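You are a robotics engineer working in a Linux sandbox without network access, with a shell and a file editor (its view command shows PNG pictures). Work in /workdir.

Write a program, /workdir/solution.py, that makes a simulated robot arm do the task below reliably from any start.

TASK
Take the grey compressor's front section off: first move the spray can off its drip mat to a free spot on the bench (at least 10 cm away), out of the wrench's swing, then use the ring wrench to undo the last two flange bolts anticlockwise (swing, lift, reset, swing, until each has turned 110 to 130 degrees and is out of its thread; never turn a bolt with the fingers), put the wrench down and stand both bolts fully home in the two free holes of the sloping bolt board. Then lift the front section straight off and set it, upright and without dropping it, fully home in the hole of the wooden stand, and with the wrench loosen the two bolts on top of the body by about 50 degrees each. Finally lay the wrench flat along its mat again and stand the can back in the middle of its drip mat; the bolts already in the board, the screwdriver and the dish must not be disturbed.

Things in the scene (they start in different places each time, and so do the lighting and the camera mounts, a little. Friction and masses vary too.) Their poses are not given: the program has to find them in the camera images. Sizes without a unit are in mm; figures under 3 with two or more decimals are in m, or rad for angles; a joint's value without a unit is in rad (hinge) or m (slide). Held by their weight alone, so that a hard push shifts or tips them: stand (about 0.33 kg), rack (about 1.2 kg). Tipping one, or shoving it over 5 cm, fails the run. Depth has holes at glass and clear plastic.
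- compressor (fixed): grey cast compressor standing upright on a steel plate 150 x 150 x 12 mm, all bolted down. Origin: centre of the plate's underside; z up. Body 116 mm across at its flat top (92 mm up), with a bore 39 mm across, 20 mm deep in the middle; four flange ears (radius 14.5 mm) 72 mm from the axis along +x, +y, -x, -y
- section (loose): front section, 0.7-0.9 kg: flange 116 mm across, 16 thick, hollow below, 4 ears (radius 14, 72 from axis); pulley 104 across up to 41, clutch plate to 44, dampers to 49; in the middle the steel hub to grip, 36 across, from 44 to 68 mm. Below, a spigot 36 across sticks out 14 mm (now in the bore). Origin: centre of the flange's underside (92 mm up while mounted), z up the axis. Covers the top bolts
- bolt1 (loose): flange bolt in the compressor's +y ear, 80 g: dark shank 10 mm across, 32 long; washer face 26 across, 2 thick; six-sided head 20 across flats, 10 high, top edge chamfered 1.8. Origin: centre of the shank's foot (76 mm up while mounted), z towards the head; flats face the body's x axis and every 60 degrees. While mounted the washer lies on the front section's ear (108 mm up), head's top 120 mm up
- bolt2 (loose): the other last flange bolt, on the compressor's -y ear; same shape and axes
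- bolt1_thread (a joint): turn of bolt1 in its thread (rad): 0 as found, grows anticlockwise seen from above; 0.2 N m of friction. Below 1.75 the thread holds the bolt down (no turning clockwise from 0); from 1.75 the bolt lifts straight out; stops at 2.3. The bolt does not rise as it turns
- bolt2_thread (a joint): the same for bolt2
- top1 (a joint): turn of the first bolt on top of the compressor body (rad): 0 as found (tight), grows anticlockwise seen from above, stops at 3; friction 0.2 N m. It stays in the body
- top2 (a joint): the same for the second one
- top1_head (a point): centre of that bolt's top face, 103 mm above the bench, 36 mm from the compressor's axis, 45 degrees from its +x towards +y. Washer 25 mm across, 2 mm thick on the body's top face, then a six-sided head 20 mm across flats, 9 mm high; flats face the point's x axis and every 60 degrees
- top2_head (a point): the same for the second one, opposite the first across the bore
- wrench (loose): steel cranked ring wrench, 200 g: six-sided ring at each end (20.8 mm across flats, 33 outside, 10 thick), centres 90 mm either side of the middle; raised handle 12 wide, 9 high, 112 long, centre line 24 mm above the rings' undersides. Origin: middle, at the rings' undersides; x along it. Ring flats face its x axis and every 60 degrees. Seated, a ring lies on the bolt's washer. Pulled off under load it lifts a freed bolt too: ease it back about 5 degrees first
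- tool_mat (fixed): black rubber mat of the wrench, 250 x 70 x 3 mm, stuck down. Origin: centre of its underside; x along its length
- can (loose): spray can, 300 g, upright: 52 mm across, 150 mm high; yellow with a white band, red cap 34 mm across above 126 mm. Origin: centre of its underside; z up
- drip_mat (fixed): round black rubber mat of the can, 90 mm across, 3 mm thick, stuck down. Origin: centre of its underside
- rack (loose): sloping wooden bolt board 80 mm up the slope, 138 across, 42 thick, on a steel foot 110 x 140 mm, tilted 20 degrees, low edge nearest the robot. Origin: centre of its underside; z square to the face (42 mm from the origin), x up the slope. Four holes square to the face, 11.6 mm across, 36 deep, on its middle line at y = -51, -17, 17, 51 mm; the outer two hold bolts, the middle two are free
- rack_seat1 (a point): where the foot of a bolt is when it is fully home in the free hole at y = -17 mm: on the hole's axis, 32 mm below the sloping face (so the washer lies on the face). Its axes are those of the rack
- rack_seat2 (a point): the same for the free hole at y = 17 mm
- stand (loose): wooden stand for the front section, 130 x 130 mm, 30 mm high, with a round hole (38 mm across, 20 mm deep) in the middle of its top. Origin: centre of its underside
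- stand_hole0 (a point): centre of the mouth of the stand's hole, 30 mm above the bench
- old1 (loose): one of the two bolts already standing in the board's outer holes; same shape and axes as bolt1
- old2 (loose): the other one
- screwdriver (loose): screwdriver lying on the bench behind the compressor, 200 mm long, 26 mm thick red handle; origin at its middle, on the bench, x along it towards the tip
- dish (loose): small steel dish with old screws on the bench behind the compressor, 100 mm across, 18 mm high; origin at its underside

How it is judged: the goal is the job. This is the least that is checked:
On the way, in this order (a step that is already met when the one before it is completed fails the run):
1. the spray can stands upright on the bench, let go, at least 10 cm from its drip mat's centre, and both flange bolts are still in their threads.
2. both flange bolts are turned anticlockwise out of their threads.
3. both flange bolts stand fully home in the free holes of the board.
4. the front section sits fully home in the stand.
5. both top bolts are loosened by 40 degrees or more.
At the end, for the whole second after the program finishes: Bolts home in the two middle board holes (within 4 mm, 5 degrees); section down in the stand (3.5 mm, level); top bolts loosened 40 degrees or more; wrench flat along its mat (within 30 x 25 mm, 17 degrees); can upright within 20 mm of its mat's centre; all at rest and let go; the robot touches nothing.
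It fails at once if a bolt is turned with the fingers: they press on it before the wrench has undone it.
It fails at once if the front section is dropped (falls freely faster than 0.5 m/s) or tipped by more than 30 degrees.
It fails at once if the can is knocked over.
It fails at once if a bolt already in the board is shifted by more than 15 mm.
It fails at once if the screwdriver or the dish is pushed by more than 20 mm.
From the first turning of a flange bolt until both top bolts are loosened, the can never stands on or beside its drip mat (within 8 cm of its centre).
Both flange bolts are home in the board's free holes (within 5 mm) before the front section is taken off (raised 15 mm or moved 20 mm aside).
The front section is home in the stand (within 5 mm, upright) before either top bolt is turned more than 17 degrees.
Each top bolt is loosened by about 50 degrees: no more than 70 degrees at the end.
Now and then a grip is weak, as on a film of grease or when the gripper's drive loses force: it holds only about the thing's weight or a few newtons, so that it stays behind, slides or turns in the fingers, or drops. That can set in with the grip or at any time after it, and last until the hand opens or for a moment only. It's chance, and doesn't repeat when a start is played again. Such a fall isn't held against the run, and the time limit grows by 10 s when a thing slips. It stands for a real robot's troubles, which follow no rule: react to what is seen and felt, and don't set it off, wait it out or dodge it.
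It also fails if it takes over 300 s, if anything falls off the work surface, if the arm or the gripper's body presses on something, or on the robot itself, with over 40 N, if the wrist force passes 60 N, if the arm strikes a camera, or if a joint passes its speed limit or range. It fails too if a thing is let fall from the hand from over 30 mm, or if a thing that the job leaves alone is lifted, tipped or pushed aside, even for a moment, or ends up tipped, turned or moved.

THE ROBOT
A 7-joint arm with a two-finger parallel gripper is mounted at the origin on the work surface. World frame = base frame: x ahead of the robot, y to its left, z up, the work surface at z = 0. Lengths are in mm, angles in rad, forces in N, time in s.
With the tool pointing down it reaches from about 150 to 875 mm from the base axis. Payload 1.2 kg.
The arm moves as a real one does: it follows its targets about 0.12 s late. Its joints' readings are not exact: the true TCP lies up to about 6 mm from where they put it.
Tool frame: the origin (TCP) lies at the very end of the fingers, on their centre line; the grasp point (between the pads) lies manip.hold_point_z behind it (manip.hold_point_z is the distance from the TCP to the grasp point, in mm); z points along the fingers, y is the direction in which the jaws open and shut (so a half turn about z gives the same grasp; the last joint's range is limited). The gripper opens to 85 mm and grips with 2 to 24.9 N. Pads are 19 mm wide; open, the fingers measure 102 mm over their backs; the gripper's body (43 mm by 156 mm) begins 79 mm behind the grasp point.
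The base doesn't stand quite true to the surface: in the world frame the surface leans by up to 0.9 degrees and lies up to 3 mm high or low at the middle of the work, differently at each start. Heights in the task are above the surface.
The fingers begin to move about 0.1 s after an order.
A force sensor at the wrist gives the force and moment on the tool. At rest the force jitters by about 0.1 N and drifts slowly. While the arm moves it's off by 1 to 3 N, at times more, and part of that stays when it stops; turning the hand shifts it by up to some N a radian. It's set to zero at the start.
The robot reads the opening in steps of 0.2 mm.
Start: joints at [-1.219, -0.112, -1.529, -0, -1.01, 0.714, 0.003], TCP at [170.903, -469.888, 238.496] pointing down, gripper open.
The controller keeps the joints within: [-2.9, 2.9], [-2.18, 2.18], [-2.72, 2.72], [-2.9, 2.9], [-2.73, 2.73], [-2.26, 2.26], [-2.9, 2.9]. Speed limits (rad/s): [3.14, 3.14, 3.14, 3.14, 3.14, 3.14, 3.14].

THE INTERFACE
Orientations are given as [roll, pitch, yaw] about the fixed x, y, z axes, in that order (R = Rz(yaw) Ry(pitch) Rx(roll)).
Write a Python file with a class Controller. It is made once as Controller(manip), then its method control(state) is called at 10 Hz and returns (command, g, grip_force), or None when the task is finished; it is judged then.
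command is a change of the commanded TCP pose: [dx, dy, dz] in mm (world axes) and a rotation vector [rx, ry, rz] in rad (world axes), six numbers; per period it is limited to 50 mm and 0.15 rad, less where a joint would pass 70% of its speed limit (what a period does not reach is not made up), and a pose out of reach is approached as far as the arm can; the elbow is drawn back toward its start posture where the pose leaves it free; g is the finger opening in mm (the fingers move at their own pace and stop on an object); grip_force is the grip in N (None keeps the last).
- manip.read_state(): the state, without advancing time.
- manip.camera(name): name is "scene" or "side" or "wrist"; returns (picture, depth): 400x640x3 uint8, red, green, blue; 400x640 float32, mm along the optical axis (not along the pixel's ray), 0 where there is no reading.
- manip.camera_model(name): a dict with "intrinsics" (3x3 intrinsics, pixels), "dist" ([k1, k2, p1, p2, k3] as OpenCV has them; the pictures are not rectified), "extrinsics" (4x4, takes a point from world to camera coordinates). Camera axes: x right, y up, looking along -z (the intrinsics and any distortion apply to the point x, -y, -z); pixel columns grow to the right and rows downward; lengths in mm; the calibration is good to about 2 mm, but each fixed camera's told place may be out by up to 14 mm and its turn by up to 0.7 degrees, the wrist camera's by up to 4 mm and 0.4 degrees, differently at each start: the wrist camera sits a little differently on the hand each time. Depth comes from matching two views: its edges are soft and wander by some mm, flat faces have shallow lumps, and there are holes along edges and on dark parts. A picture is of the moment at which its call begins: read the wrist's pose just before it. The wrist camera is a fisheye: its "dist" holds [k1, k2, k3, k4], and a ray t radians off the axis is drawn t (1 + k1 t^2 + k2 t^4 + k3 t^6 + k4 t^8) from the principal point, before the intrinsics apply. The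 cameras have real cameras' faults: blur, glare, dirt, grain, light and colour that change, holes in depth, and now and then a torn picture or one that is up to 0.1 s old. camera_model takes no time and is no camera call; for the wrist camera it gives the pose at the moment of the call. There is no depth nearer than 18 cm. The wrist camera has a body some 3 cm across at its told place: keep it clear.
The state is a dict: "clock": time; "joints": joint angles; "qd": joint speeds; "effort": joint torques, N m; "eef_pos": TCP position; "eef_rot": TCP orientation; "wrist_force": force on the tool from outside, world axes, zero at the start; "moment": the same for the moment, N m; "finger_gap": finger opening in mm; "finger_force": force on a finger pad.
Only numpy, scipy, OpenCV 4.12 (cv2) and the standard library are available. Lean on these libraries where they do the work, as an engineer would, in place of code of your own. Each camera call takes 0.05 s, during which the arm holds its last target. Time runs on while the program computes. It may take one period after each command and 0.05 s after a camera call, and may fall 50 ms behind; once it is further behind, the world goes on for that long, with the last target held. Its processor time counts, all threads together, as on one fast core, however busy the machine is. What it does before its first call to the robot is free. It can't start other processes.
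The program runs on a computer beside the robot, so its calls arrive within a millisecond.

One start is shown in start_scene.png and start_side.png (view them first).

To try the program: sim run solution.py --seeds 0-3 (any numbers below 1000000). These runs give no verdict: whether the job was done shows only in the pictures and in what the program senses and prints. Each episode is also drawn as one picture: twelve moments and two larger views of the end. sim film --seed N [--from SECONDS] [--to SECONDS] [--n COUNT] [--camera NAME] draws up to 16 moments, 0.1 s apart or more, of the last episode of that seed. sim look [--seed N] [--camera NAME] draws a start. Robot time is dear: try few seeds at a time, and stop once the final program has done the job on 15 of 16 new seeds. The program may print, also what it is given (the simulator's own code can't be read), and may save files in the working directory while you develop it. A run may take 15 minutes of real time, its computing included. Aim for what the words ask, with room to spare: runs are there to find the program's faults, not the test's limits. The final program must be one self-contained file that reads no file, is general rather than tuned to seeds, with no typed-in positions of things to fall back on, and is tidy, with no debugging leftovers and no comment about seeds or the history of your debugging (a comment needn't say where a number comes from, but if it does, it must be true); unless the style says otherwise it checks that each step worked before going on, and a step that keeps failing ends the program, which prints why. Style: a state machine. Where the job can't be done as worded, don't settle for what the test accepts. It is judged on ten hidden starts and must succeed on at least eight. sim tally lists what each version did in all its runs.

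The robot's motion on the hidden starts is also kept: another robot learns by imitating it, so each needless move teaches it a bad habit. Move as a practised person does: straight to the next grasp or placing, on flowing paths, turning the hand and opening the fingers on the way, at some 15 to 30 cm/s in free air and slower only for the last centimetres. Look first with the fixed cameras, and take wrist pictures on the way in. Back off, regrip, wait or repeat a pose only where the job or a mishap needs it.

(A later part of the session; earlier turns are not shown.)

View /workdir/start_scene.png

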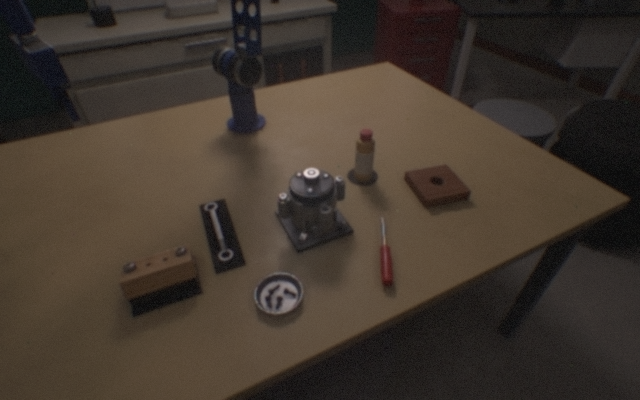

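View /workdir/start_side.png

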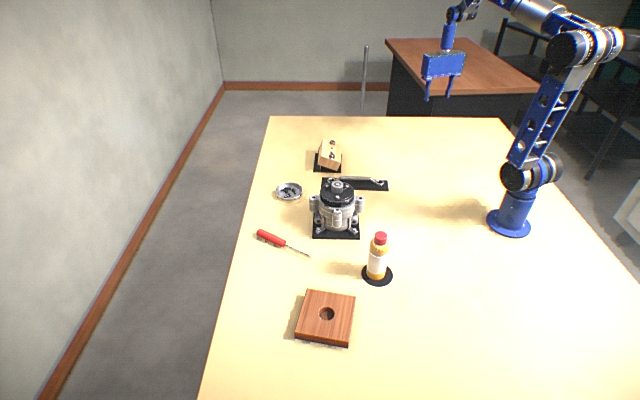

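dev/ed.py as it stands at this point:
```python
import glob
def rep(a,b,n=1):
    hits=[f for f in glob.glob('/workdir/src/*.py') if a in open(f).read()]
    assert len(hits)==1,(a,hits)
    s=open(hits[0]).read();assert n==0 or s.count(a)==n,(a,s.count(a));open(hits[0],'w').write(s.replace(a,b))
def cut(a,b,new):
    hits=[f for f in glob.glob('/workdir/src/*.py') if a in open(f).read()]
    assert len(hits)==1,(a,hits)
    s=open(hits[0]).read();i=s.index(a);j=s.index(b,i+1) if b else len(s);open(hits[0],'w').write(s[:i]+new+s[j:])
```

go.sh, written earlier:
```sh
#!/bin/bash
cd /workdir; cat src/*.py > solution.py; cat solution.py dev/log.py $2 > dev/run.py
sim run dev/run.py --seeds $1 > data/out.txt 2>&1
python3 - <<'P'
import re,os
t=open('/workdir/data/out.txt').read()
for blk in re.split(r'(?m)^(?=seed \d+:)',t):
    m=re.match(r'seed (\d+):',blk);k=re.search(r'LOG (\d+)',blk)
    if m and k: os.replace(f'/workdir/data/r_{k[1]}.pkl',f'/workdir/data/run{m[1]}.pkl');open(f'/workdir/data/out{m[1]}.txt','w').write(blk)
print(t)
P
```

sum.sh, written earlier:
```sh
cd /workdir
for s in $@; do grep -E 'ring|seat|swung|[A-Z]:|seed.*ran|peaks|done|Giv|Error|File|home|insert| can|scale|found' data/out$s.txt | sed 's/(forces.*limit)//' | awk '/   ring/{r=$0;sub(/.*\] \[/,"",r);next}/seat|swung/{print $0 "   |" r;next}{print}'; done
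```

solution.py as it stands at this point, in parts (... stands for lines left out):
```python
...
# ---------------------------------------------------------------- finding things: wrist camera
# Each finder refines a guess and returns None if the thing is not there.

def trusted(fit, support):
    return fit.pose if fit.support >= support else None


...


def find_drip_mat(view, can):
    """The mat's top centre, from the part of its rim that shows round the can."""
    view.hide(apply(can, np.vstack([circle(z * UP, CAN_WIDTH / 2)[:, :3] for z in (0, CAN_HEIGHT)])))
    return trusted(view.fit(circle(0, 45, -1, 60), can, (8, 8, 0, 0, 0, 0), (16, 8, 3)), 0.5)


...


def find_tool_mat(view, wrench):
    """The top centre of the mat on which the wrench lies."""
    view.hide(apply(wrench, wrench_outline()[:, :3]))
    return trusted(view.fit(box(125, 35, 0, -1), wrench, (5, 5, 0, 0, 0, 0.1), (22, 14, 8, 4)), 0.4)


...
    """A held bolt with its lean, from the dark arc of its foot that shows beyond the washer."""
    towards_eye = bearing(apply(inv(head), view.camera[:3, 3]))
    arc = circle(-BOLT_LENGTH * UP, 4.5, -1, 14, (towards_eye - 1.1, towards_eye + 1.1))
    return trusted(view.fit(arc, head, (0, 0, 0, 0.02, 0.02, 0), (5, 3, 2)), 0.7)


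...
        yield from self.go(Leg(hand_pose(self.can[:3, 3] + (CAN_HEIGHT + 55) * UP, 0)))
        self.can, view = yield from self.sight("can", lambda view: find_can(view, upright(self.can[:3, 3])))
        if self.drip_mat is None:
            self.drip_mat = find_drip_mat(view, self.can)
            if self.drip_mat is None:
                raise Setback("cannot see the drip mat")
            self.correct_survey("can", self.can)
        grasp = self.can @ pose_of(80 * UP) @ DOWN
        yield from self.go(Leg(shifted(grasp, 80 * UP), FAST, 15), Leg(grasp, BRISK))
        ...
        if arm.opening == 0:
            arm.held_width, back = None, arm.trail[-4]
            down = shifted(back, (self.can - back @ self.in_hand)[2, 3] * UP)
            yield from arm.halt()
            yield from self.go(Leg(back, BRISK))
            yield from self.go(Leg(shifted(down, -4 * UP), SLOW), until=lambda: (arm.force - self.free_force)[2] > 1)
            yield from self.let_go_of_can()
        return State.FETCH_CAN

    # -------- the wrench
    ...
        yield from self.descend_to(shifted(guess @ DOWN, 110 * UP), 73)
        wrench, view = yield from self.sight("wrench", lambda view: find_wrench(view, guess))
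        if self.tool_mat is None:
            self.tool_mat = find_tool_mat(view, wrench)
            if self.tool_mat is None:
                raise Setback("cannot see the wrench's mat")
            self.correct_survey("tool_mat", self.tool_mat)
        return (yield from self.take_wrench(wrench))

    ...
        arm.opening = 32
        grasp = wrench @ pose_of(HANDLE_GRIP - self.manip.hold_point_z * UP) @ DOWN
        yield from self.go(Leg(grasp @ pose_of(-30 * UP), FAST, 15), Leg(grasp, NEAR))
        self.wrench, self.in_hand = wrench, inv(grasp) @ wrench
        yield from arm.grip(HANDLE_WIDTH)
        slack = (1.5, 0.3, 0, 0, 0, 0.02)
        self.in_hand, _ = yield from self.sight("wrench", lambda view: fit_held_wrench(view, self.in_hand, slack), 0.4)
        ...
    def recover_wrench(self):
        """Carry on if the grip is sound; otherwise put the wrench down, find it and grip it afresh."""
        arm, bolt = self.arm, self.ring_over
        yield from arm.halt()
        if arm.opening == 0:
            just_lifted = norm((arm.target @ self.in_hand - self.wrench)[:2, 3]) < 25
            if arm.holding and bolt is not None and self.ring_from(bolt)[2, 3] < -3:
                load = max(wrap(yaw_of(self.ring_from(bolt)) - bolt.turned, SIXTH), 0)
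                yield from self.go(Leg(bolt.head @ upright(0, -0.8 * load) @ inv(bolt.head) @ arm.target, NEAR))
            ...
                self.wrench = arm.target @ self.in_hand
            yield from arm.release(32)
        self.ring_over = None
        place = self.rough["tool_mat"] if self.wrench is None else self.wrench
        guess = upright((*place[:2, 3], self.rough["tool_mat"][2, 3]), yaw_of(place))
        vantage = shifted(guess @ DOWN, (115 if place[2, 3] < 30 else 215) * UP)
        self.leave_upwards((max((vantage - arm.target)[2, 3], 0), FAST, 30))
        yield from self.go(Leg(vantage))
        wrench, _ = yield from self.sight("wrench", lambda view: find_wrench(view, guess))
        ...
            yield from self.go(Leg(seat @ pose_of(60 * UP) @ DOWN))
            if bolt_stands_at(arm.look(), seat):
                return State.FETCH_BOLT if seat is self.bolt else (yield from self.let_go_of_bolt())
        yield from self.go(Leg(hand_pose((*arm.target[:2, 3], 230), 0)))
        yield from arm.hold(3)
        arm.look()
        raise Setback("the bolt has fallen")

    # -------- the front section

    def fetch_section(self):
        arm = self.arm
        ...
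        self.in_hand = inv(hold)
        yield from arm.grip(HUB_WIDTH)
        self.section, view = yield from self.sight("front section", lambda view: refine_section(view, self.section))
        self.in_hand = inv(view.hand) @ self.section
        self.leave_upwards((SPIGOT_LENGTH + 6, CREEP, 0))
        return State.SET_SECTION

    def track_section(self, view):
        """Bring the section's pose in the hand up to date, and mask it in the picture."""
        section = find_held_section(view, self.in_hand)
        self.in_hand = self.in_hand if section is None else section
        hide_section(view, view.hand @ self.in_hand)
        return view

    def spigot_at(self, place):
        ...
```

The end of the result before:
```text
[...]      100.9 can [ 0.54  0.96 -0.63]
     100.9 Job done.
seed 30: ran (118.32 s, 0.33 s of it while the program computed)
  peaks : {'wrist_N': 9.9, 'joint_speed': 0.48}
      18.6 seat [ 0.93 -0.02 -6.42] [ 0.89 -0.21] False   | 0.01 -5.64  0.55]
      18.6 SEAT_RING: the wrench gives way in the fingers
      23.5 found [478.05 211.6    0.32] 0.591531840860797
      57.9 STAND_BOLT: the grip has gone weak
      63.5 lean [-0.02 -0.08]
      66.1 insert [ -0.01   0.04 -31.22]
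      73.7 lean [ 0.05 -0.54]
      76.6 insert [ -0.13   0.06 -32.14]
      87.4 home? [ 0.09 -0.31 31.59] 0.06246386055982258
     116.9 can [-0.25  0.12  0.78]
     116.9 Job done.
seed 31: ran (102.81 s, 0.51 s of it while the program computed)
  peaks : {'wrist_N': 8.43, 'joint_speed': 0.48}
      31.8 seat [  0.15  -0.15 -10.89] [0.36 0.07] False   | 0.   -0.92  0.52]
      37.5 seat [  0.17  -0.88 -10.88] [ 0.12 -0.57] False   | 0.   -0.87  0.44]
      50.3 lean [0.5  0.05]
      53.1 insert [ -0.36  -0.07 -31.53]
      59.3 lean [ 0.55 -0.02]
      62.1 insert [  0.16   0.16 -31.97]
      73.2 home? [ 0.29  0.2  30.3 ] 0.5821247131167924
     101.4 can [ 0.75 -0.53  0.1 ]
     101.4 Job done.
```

```bash
cd /workdir; python3 dev/lib.py tr 21 78 80.6; python3 dev/lib.py tr 27 49 50.9; awk '$1>70 && $1<73.3' data/out31.txt
```

```bash
cd /workdir; cp `ls -t pics/film_*_21.png | head -1` pics/b.png
```

View /workdir/pics/b.png

```text
78.00 590.1   9.0 167.7 h0.4 |e   0.3  -0.1   9.3 |r   0.0  -0.0  -0.1 |F   0.1  -0.1   0.2 |M   0.01  -0.01   0.00 |54.1 0.0
78.10 590.0   9.0 159.5 h0.5 |e   0.3  -0.0   7.7 |r   0.0  -0.0  -0.0 |F   0.5   0.0   0.4 |M   0.03  -0.02   0.00 |54.1 0.0
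78.20 589.6   9.0 152.7 h0.5 |e  -0.0  -0.0   5.0 |r   0.0   0.0  -0.0 |F  -0.1   0.1   0.6 |M   0.01  -0.02  -0.00 |54.1 0.0
78.30 589.5   9.0 148.5 h0.5 |e  -0.1  -0.0   2.1 |r   0.0   0.0  -0.0 |F  -0.0   0.1   0.1 |M   0.01  -0.02   0.01 |54.1 0.0
78.40 589.6   8.9 146.9 h0.5 |e  -0.0  -0.0   0.4 |r   0.0   0.0  -0.0 |F   0.2   0.0   0.2 |M   0.02  -0.01   0.01 |54.1 0.0
78.50 589.7   9.0 146.6 h0.5 |e   0.2  -0.0   0.2 |r   0.0  -0.0  -0.0 |F   0.2   0.1   0.5 |M   0.01  -0.02  -0.00 |46.0 0.0
78.60 589.7   8.9 146.6 h0.5 |e   0.2  -0.0   0.1 |r   0.0  -0.0  -0.0 |F   0.0   0.1   0.5 |M   0.01  -0.03   0.00 |35.6 24.9
78.80 589.7   8.9 146.6 h0.5 |e   0.2  -0.0  -0.6 |r   0.0  -0.0  -0.0 |F   0.3   0.1   0.7 |M  -0.00  -0.01   0.01 |35.6 24.9
78.90 589.8   8.9 146.6 h0.5 |e   0.2  -0.0  -2.1 |r   0.0  -0.0  -0.0 |F   0.3   0.0   0.5 |M   0.01  -0.02   0.00 |35.6 24.9
79.00 589.7   8.9 146.6 h0.5 |e   0.2  -0.0  -4.3 |r   0.0  -0.0  -0.0 |F   0.4  -0.1   0.5 |M   0.00  -0.05   0.00 |35.6 24.9
79.10 589.4   8.9 146.6 h0.5 |e  -0.1   0.0  -6.4 |r   0.0   0.1  -0.0 |F   1.6   0.1  -2.3 |M   0.02  -0.32   0.01 |35.6 24.9
79.20 587.8   8.9 147.9 h0.5 |e  -1.6   0.0  -7.4 |r   0.0   0.4  -0.0 |F   1.0   0.1  -3.6 |M   0.02  -0.19   0.00 |35.3 24.9
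79.30 587.0   8.9 150.2 h0.5 |e  -2.4   0.0  -7.3 |r   0.0   0.5  -0.0 |F   0.4  -0.1  -3.9 |M   0.05  -0.05  -0.00 |35.3 24.9
79.40 587.3   9.0 153.6 h0.5 |e  -2.1   0.1  -6.1 |r   0.0   0.5  -0.0 |F   0.3   0.3  -3.3 |M   0.07   0.00   0.00 |35.3 24.9
79.50 587.9   9.0 157.3 h0.5 |e  -1.6   0.1  -4.6 |r   0.0   0.4   0.0 |F   0.2   0.4  -3.4 |M   0.03   0.00   0.00 |35.1 24.9
79.60 588.3   9.0 160.6 h0.5 |e  -1.2   0.1  -3.5 |r   0.0   0.3   0.0 |F   0.2   0.5  -3.3 |M   0.03  -0.01  -0.00 |34.6 24.9
79.70 589.9   8.7 165.3 h0.7 |e   0.3  -0.2  -1.7 |r  -0.0  -0.0   0.2 |F  -0.2  -0.1   1.8 |M   0.04  -0.00  -0.00 |25.2 0.0
79.80 592.0   8.9 168.8 h0.9 |e   2.1   0.1   3.5 |r  -0.0  -0.4   0.2 |F   0.0  -0.5   0.7 |M  -0.02   0.00   0.00 |4.2 0.0
79.90 590.1   8.7 168.6 h0.8 |e   0.2  -0.1   3.4 |r  -0.0  -0.1   0.1 |F  -0.3  -0.3   0.1 |M  -0.03   0.01  -0.01 |0.5 0.0
80.00 591.9   8.9 168.7 h0.8 |e   2.1   0.1   3.4 |r  -0.0  -0.4   0.1 |F   0.3   0.4   0.4 |M   0.03  -0.01   0.00 |8.5 0.0
80.10 590.9   8.8 168.6 h0.8 |e   1.0  -0.0   3.4 |r  -0.0  -0.2   0.1 |F   0.4  -0.1   0.5 |M   0.01  -0.01   0.01 |21.0 0.0
80.20 590.4   8.7 168.6 h0.8 |e   0.5  -0.0   2.2 |r  -0.0  -0.1   0.1 |F   0.6  -0.1   0.4 |M   0.00   0.00  -0.01 |34.0 0.0
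80.30 590.3   8.8 168.6 h0.7 |e   0.5   0.0  -1.8 |r  -0.0  -0.1   0.1 |F   0.4   0.0  -0.1 |M   0.02  -0.01   0.00 |46.9 0.0
80.40 589.7   8.8 168.8 h0.7 |e   0.0   0.1 -10.6 |r  -0.0   0.1   0.1 |F   0.9   0.3  -0.6 |M   0.03  -0.02   0.01 |53.1 0.0
80.50 587.6   8.9 175.4 h0.6 |e  -1.8   0.4 -18.3 |r  -0.1   0.6   0.2 |F  -0.1   0.3  -1.2 |M   0.02   0.00  -0.01 |53.8 0.0
80.60 588.1   9.2 189.8 h0.5 |e  -1.3   0.6 -20.2 |r  -0.1   0.5   0.2 |F  -0.4   0.3  -0.4 |M   0.03  -0.00  -0.01 |54.1 0.0
49.11 589.1  68.9 149.8 h-94.8 |e  -2.2  -0.2   1.8 |r   0.0   0.0   0.2 |F  -0.1  -0.1   0.0 |M  -0.01   0.01   0.00 |32.1 0.0
49.21 589.3  68.8 148.2 h-94.8 |e  -2.0   0.1   4.3 |r   0.1   0.0   0.2 |F   0.1   0.0   0.3 |M  -0.01   0.01  -0.00 |32.1 0.0
49.31 589.3  68.5 144.1 h-94.9 |e  -1.5   0.3   7.2 |r   0.1   0.0   0.2 |F  -0.7  -0.0   0.4 |M   0.01   0.02   0.00 |32.1 0.0
49.41 588.9  69.1 137.4 h-94.9 |e  -1.8   0.1   8.8 |r   0.0   0.0   0.2 |F  -0.3  -0.3   0.2 |M  -0.01   0.01  -0.00 |32.1 0.0
49.51 588.6  68.7 129.4 h-94.9 |e  -1.1  -0.1   7.8 |r  -0.0   0.0   0.1 |F  -0.3   0.0  -0.1 |M  -0.02  -0.01   0.00 |32.1 0.0
49.61 588.2  68.6 122.4 h-95.0 |e  -0.8  -0.3   4.9 |r  -0.1  -0.0   0.1 |F  -0.6  -0.4  -0.4 |M  -0.02   0.02   0.00 |32.1 0.0
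49.71 588.2  68.3 118.0 h-95.0 |e  -0.4  -0.3   2.0 |r  -0.1  -0.0   0.0 |F  -0.1  -0.4   0.1 |M  -0.02   0.00  -0.00 |32.1 0.0
49.81 588.4  68.1 116.4 h-95.0 |e  -0.2  -0.2   0.3 |r  -0.0   0.0   0.0 |F  -0.3  -0.1  -0.1 |M  -0.02   0.03   0.01 |32.1 0.0
49.91 588.6  67.9 116.2 h-95.0 |e  -0.1   0.1   0.1 |r   0.0   0.0  -0.0 |F  -0.2  -0.1   0.1 |M  -0.01   0.02   0.01 |24.0 0.0
50.01 589.3  68.0 116.3 h-95.0 |e  -0.1   0.8   0.2 |r   0.1   0.0  -0.0 |F  -0.2  -0.1   0.1 |M  -0.04   0.02   0.00 |19.6 25.0
50.16 589.3  68.0 116.2 h-95.0 |e  -0.1   0.7  -0.6 |r   0.1   0.0  -0.0 |F  -0.4  -0.2   0.3 |M  -0.02   0.02  -0.02 |19.6 25.0
50.26 589.3  68.0 116.2 h-95.0 |e  -0.1   0.7  -2.0 |r   0.1   0.0  -0.0 |F  -0.2  -0.0   0.2 |M   0.00   0.02   0.00 |19.6 25.0
50.36 589.1  67.9 116.3 h-95.0 |e  -0.0   0.5  -4.2 |r   0.1   0.0   0.0 |F  -0.3   0.8  -0.1 |M   0.19   0.06  -0.00 |19.6 25.1
50.46 589.0  67.9 116.8 h-95.0 |e   0.1   0.4  -7.0 |r   0.0   0.0  -0.0 |F  -0.8   1.8  -1.3 |M   0.47   0.12   0.01 |19.6 25.1
50.56 588.9  67.9 120.1 h-95.0 |e   0.1   0.3  -9.4 |r  -0.1  -0.0  -0.0 |F  -0.5   2.4  -1.8 |M   0.55   0.13   0.00 |19.6 25.1
50.66 588.7  67.8 126.4 h-95.0 |e   0.2   0.1 -10.8 |r  -0.1  -0.0  -0.0 |F  -0.5   2.6  -2.2 |M   0.56   0.09   0.00 |19.6 25.1
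50.76 586.7  67.5 134.8 h-95.0 |e   0.7  -1.9 -11.5 |r  -0.4  -0.1   0.0 |F   0.2   0.1  -1.2 |M   0.15   0.01   0.00 |19.6 25.1
50.86 586.1  67.5 144.4 h-95.0 |e   0.8  -2.4 -13.6 |r  -0.4  -0.1   0.0 |F  -0.1   0.1  -1.0 |M   0.04   0.03   0.00 |19.6 25.0
      70.9    held True [ 0.93 -0.12 65.46]
      70.9 drift [-0.2  -1.39 -0.02]
      71.0    ins [ -2.9   -0.58 -18.29] [-0.13  0.26 -1.48] 0
      71.1    ins [  0.13  -0.73 -13.86] [ 0.55 -0.37 -0.  ] 0
      71.2    ins [  4.15  -1.28 -11.32] [ 1.38 -0.43  0.12] 0
      71.3    ins [  1.39   1.98 -10.28] [-0.04  0.07 -0.11] 0
      71.4    ins [-0.18  3.87 -9.71] [-0.31  0.28 -0.57] 0
      71.5    ins [ 2.47  2.47 -8.  ] [ 0.44  0.26 -0.35] 0
      71.6    ins [ 2.85  0.82 -6.08] [ 0.85 -0.09  0.18] 0
      71.7    ins [-0.31  0.59 -5.47] [ 0.52  0.17 -0.14] 0
      71.8    ins [-2.67 -0.53 -4.66] [ 0.18  0.32 -0.47] 0
      71.9    ins [-3.5  -3.   -2.65] [-0.7  -0.91  0.2 ] 0
      72.0    ins [-1.3  -3.36 -0.48] [0.15 0.45 0.42] 0
      72.1    ins [-1.   -2.47  0.16] [ 0.43  0.14 -2.04] 0
      72.2    ins [-0.46 -1.    1.4 ] [ 0.48 -0.   -1.51] 0
      72.3    ins [0.41 0.14 3.54] [0.16 0.32 0.28] 0
      72.4    ins [0.72 0.87 5.02] [ 0.23  0.17 -0.41] 0
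      72.5    ins [0.67 1.1  6.85] [ 0.2   0.38 -0.09] 0
      72.6    ins [0.63 0.79 9.02] [ 0.54 -0.16 -0.4 ] 0
      72.7    ins [ 0.46  0.21 11.11] [ 0.26  0.2  -0.32] 0
      72.8    ins [ 0.39 -0.35 12.65] [ 0.49 -0.38 -0.14] 0
      72.9    ins [ 0.04  0.17 13.57] [ 0.72  0.1  -0.89] 0
      73.0    ins [-0.26  0.24 13.84] [ 0.71 -0.5  -3.02] 0
      73.1    ins [-0.28  0.24 13.88] [ 1.59 -0.94 -5.55] 1
      73.2    held True [ 1.77 -0.1  65.25]
      73.2 home? [ 0.29  0.2  30.3 ] 0.5821247131167924
```

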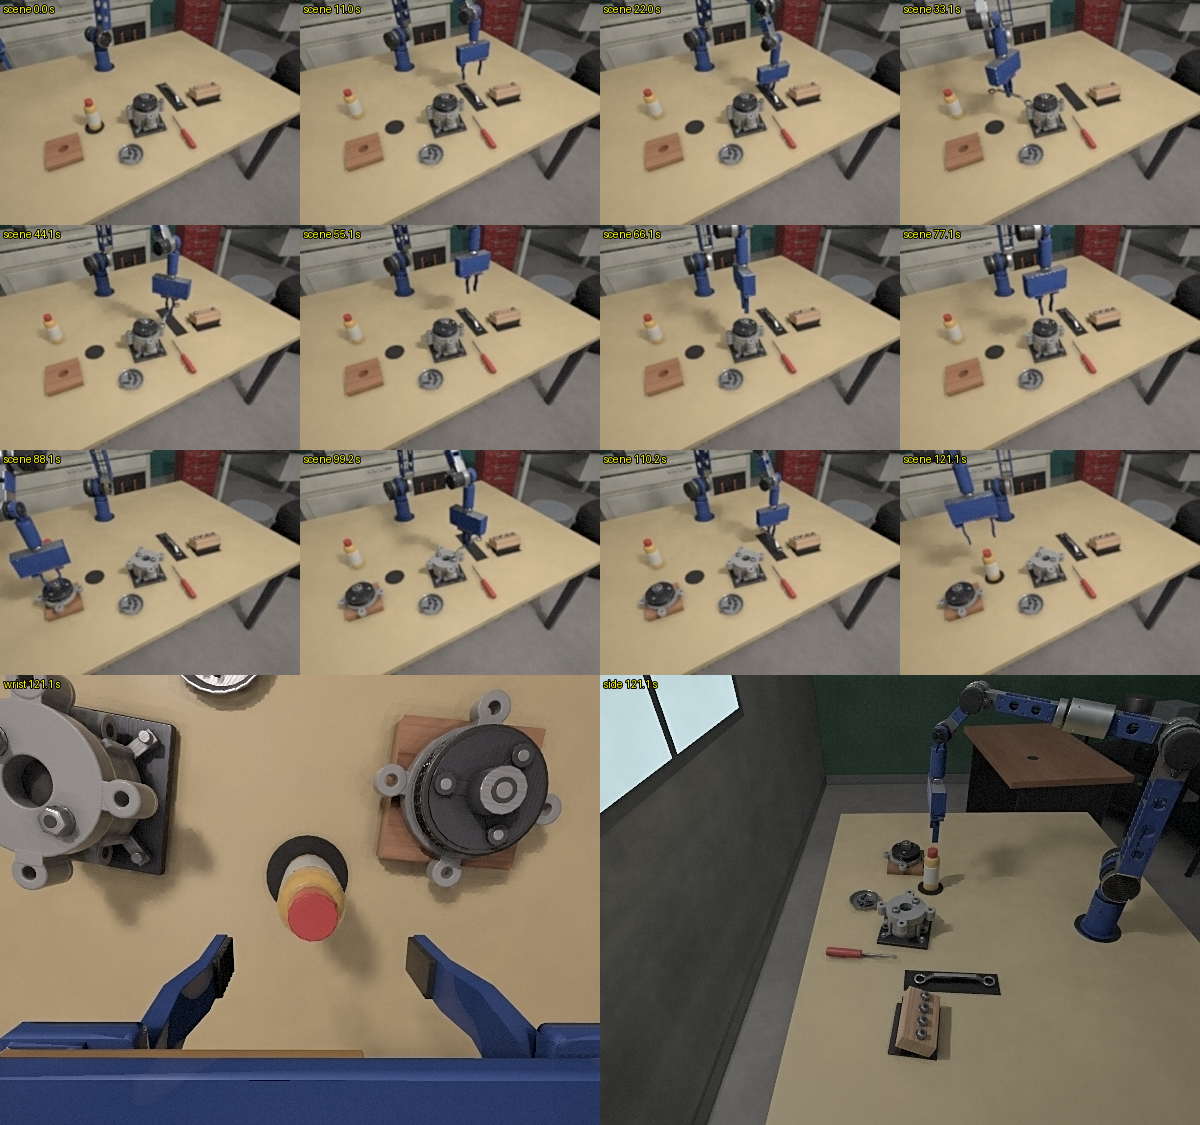

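```bash
cd /workdir; cat > dev/e1.py <<'E'
from ed import *
rep("(0, 0, 0, 0.02, 0.02, 0), (5, 3, 2))","(0, 0, 0, 0.035, 0.035, 0), (5, 4, 3, 2))")
cut('''            self.drip_mat = find_drip_mat(view, self.can)''','''            self.correct_survey("can"''','''            self.drip_mat = find_drip_mat(view, self.can)
''')
cut('''            self.tool_mat = find_tool_mat(view, wrench)''','''            self.correct_survey("tool_mat"''','''            self.tool_mat = find_tool_mat(view, wrench)
''')
rep('''def trusted(fit, support):
    return fit.pose if fit.support >= support else None''','''def trusted(fit, support, otherwise=None):
    return fit.pose if fit.support >= support else otherwise''')
rep("(16, 8, 3)), 0.5)","(16, 8, 3)), 0.5, can)")
rep("that shows round the can.","that shows round the can; failing that, the can's place.")
rep("(22, 14, 8, 4)), 0.4)","(22, 14, 8, 4)), 0.4, wrench)")
rep("on which the wrench lies.","on which the wrench lies; failing that, the wrench's place.")
rep('''        yield from arm.halt()
        if arm.opening == 0:
            just_lifted''','''        yield from arm.halt()
        if self.wrench is None:
            return State.FETCH_WRENCH
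        if arm.opening == 0:
            just_lifted''')
rep('''        place = self.rough["tool_mat"] if self.wrench is None else self.wrench
        guess = upright((*place[:2, 3], self.rough["tool_mat"][2, 3]), yaw_of(place))
        vantage = shifted(guess @ DOWN, (115 if place[2, 3] < 30 else 215) * UP)
''','''        guess = upright((*self.wrench[:2, 3], self.tool_mat[2, 3]), yaw_of(self.wrench))
        vantage = shifted(guess @ DOWN, (115 if self.wrench[2, 3] < 30 else 215) * UP)
''')
rep('''        self.wrench, self.in_hand = wrench, inv(grasp) @ wrench
''','''        self.wrench = wrench
        self.as_gripped = self.in_hand = inv(grasp) @ wrench
''')
cut('''        yield from self.go(Leg(hand_pose((*arm.target[:2, 3], 230), 0)))''','''
    # -------- the front section''','''        raise Setback("the bolt has fallen and is in neither its ear nor the board")
''')
rep('''        self.in_hand = inv(view.hand) @ self.section
        dbg('section', self.in_hand[:3, 3])
        self.leave_upwards((SPIGOT_LENGTH + 6, CREEP, 0))
''','''        self.in_hand = inv(view.hand) @ self.section
        self.track_section(view)
        as_gripped = self.in_hand
        yield from self.go(Leg(arm.target @ pose_of(-(SPIGOT_LENGTH + 2) * UP), CREEP), flow_on=True)
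        self.track_section(arm.look())
        dbg('section slid', (self.in_hand - as_gripped)[2, 3])
        if (self.in_hand - as_gripped)[2, 3] > 2:
            raise Setback("the front section slides in the fingers")
        self.leave_upwards((5, SLOW, 0))
''')
E
python3 dev/e1.py
cat > dev/inj2.py <<'E'

_C2=Controller
class Controller(_C2):
    n=0
    def control(s,st):
        r=_C2.control(s,st)
        if r is None: return None
        d=s.__dict__.setdefault('did',set());a=s.arm;k=None;odd=int(_S['k'])%2
        if a.held_width==12 and (a.pose[2,3]>90 if odd else a.pose[2,3]>150 and abs(a.pose[1,3])<170): k='w'
        if a.held_width==20 and 125<a.pose[2,3]<140: k='b'
        if a.held_width==20 and a.pose[2,3]<85: k='b2'
        if a.held_width==36 and abs(a.pose[1,3])>(170 if odd else 320): k='s'
        if k and k not in d: d.add(k);s.n=3;s.w=a.held_width+5;print('INJ:',k)
        if s.n: s.n-=1;return r[0],s.w,r[2]
        return r
E
sed -i 's/|scale|/|scale|slid|/' dev/sum.sh
S="28 29 30 31"; dev/go.sh ${S// /,} dev/inj2.py >/dev/null;  bash dev/sum.sh $S | grep -v -E 'swung|seat|scale'
```

```text
seed 28: ran (33.37 s, 0.31 s of it while the program computed)
  peaks : {'wrist_N': 41.29, 'joint_speed': 0.35}
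      14.3 INJ: w
      14.5 LOCATE_BOLTS: the grip has gone weak
      14.9 RECOVER_WRENCH: it slid out of the fingers
      15.9 found [521.33 -57.24   3.28] 0.849630818816657
      17.3 RECOVER_WRENCH: the hand met too much resistance
      19.3 found [521.49 -57.39   2.56] 0.8270186374378767
      20.6 RECOVER_WRENCH: the hand met too much resistance
      22.3 found [521.5  -57.23   2.44] 0.8416802308095825
      23.8 RECOVER_WRENCH: the hand met too much resistance
      25.5 found [521.47 -57.16   2.38] 0.8230668147010305
      26.9 RECOVER_WRENCH: the hand met too much resistance
      28.6 found [521.76 -56.1    2.83] 0.830503877752594
      30.0 RECOVER_WRENCH: the hand met too much resistance
      31.8 found [521.64 -55.86   2.62] 0.8782032283292592
      33.2 RECOVER_WRENCH: the hand met too much resistance
      33.2 Giving up: RECOVER_WRENCH keeps failing (the hand met too much resistance).
seed 29: ran (63.37 s, 0.32 s of it while the program computed)
  peaks : {'wrist_N': 4.07, 'joint_speed': 0.46}
      14.0 INJ: w
      14.2 LOCATE_BOLTS: the grip has gone weak
      14.6 RECOVER_WRENCH: it slid out of the fingers
      15.5 found [ 517.24 -226.05    8.71] 0.8621673046869688
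      50.7 INJ: b
      50.9 STAND_BOLT: the grip has gone weak
      51.3 STAND_BOLT: it slid out of the fingers
      58.1 lean [ 0.28 -0.37]
      60.0 INJ: b2
      60.2 STAND_BOLT: the grip has gone weak
      60.6 STAND_BOLT: it slid out of the fingers
      60.9 RECOVER_BOLT: the bolt has fallen and is in neither its ear nor the board
      61.1 RECOVER_BOLT: the bolt has fallen and is in neither its ear nor the board
      61.3 RECOVER_BOLT: the bolt has fallen and is in neither its ear nor the board
      61.5 RECOVER_BOLT: the bolt has fallen and is in neither its ear nor the board
      61.7 RECOVER_BOLT: the bolt has fallen and is in neither its ear nor the board
      61.9 RECOVER_BOLT: the bolt has fallen and is in neither its ear nor the board
      62.1 RECOVER_BOLT: the bolt has fallen and is in neither its ear nor the board
      62.1 Giving up: RECOVER_BOLT keeps failing (the bolt has fallen and is in neither its ear nor the board).
seed 30: ran (57.37 s, 0.22 s of it while the program computed)
  peaks : {'wrist_N': 7.93, 'joint_speed': 0.48}
      13.4 INJ: w
      13.6 LOCATE_BOLTS: the grip has gone weak
      14.0 RECOVER_WRENCH: it slid out of the fingers
      14.9 found [475.55 211.27   0.1 ] 0.6174596041781073
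      51.2 INJ: b
      51.4 STAND_BOLT: the grip has gone weak
      51.8 STAND_BOLT: it slid out of the fingers
      52.7 RECOVER_BOLT: the bolt has fallen and is in neither its ear nor the board
      53.3 RECOVER_BOLT: the bolt has fallen and is in neither its ear nor the board
      53.8 RECOVER_BOLT: the bolt has fallen and is in neither its ear nor the board
      54.4 RECOVER_BOLT: the bolt has fallen and is in neither its ear nor the board
      54.9 RECOVER_BOLT: the bolt has fallen and is in neither its ear nor the board
      55.5 RECOVER_BOLT: the bolt has fallen and is in neither its ear nor the board
      56.0 RECOVER_BOLT: the bolt has fallen and is in neither its ear nor the board
      56.0 Giving up: RECOVER_BOLT keeps failing (the bolt has fallen and is in neither its ear nor the board).
seed 31: ran (57.48 s, 0.23 s of it while the program computed)
  peaks : {'wrist_N': 6.85, 'joint_speed': 0.48}
      12.9 INJ: w
      13.1 LOCATE_BOLTS: the grip has gone weak
      13.5 RECOVER_WRENCH: it slid out of the fingers
      14.4 found [456.77 215.17   4.5 ] 1.124776312161896
      51.3 INJ: b
      51.5 STAND_BOLT: the grip has gone weak
      51.9 STAND_BOLT: it slid out of the fingers
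      52.8 RECOVER_BOLT: the bolt has fallen and is in neither its ear nor the board
      53.4 RECOVER_BOLT: the bolt has fallen and is in neither its ear nor the board
      53.9 RECOVER_BOLT: the bolt has fallen and is in neither its ear nor the board
      54.5 RECOVER_BOLT: the bolt has fallen and is in neither its ear nor the board
      55.0 RECOVER_BOLT: the bolt has fallen and is in neither its ear nor the board
      55.6 RECOVER_BOLT: the bolt has fallen and is in neither its ear nor the board
      56.1 RECOVER_BOLT: the bolt has fallen and is in neither its ear nor the board
      56.1 Giving up: RECOVER_BOLT keeps failing (the bolt has fallen and is in neither its ear nor the board).
```

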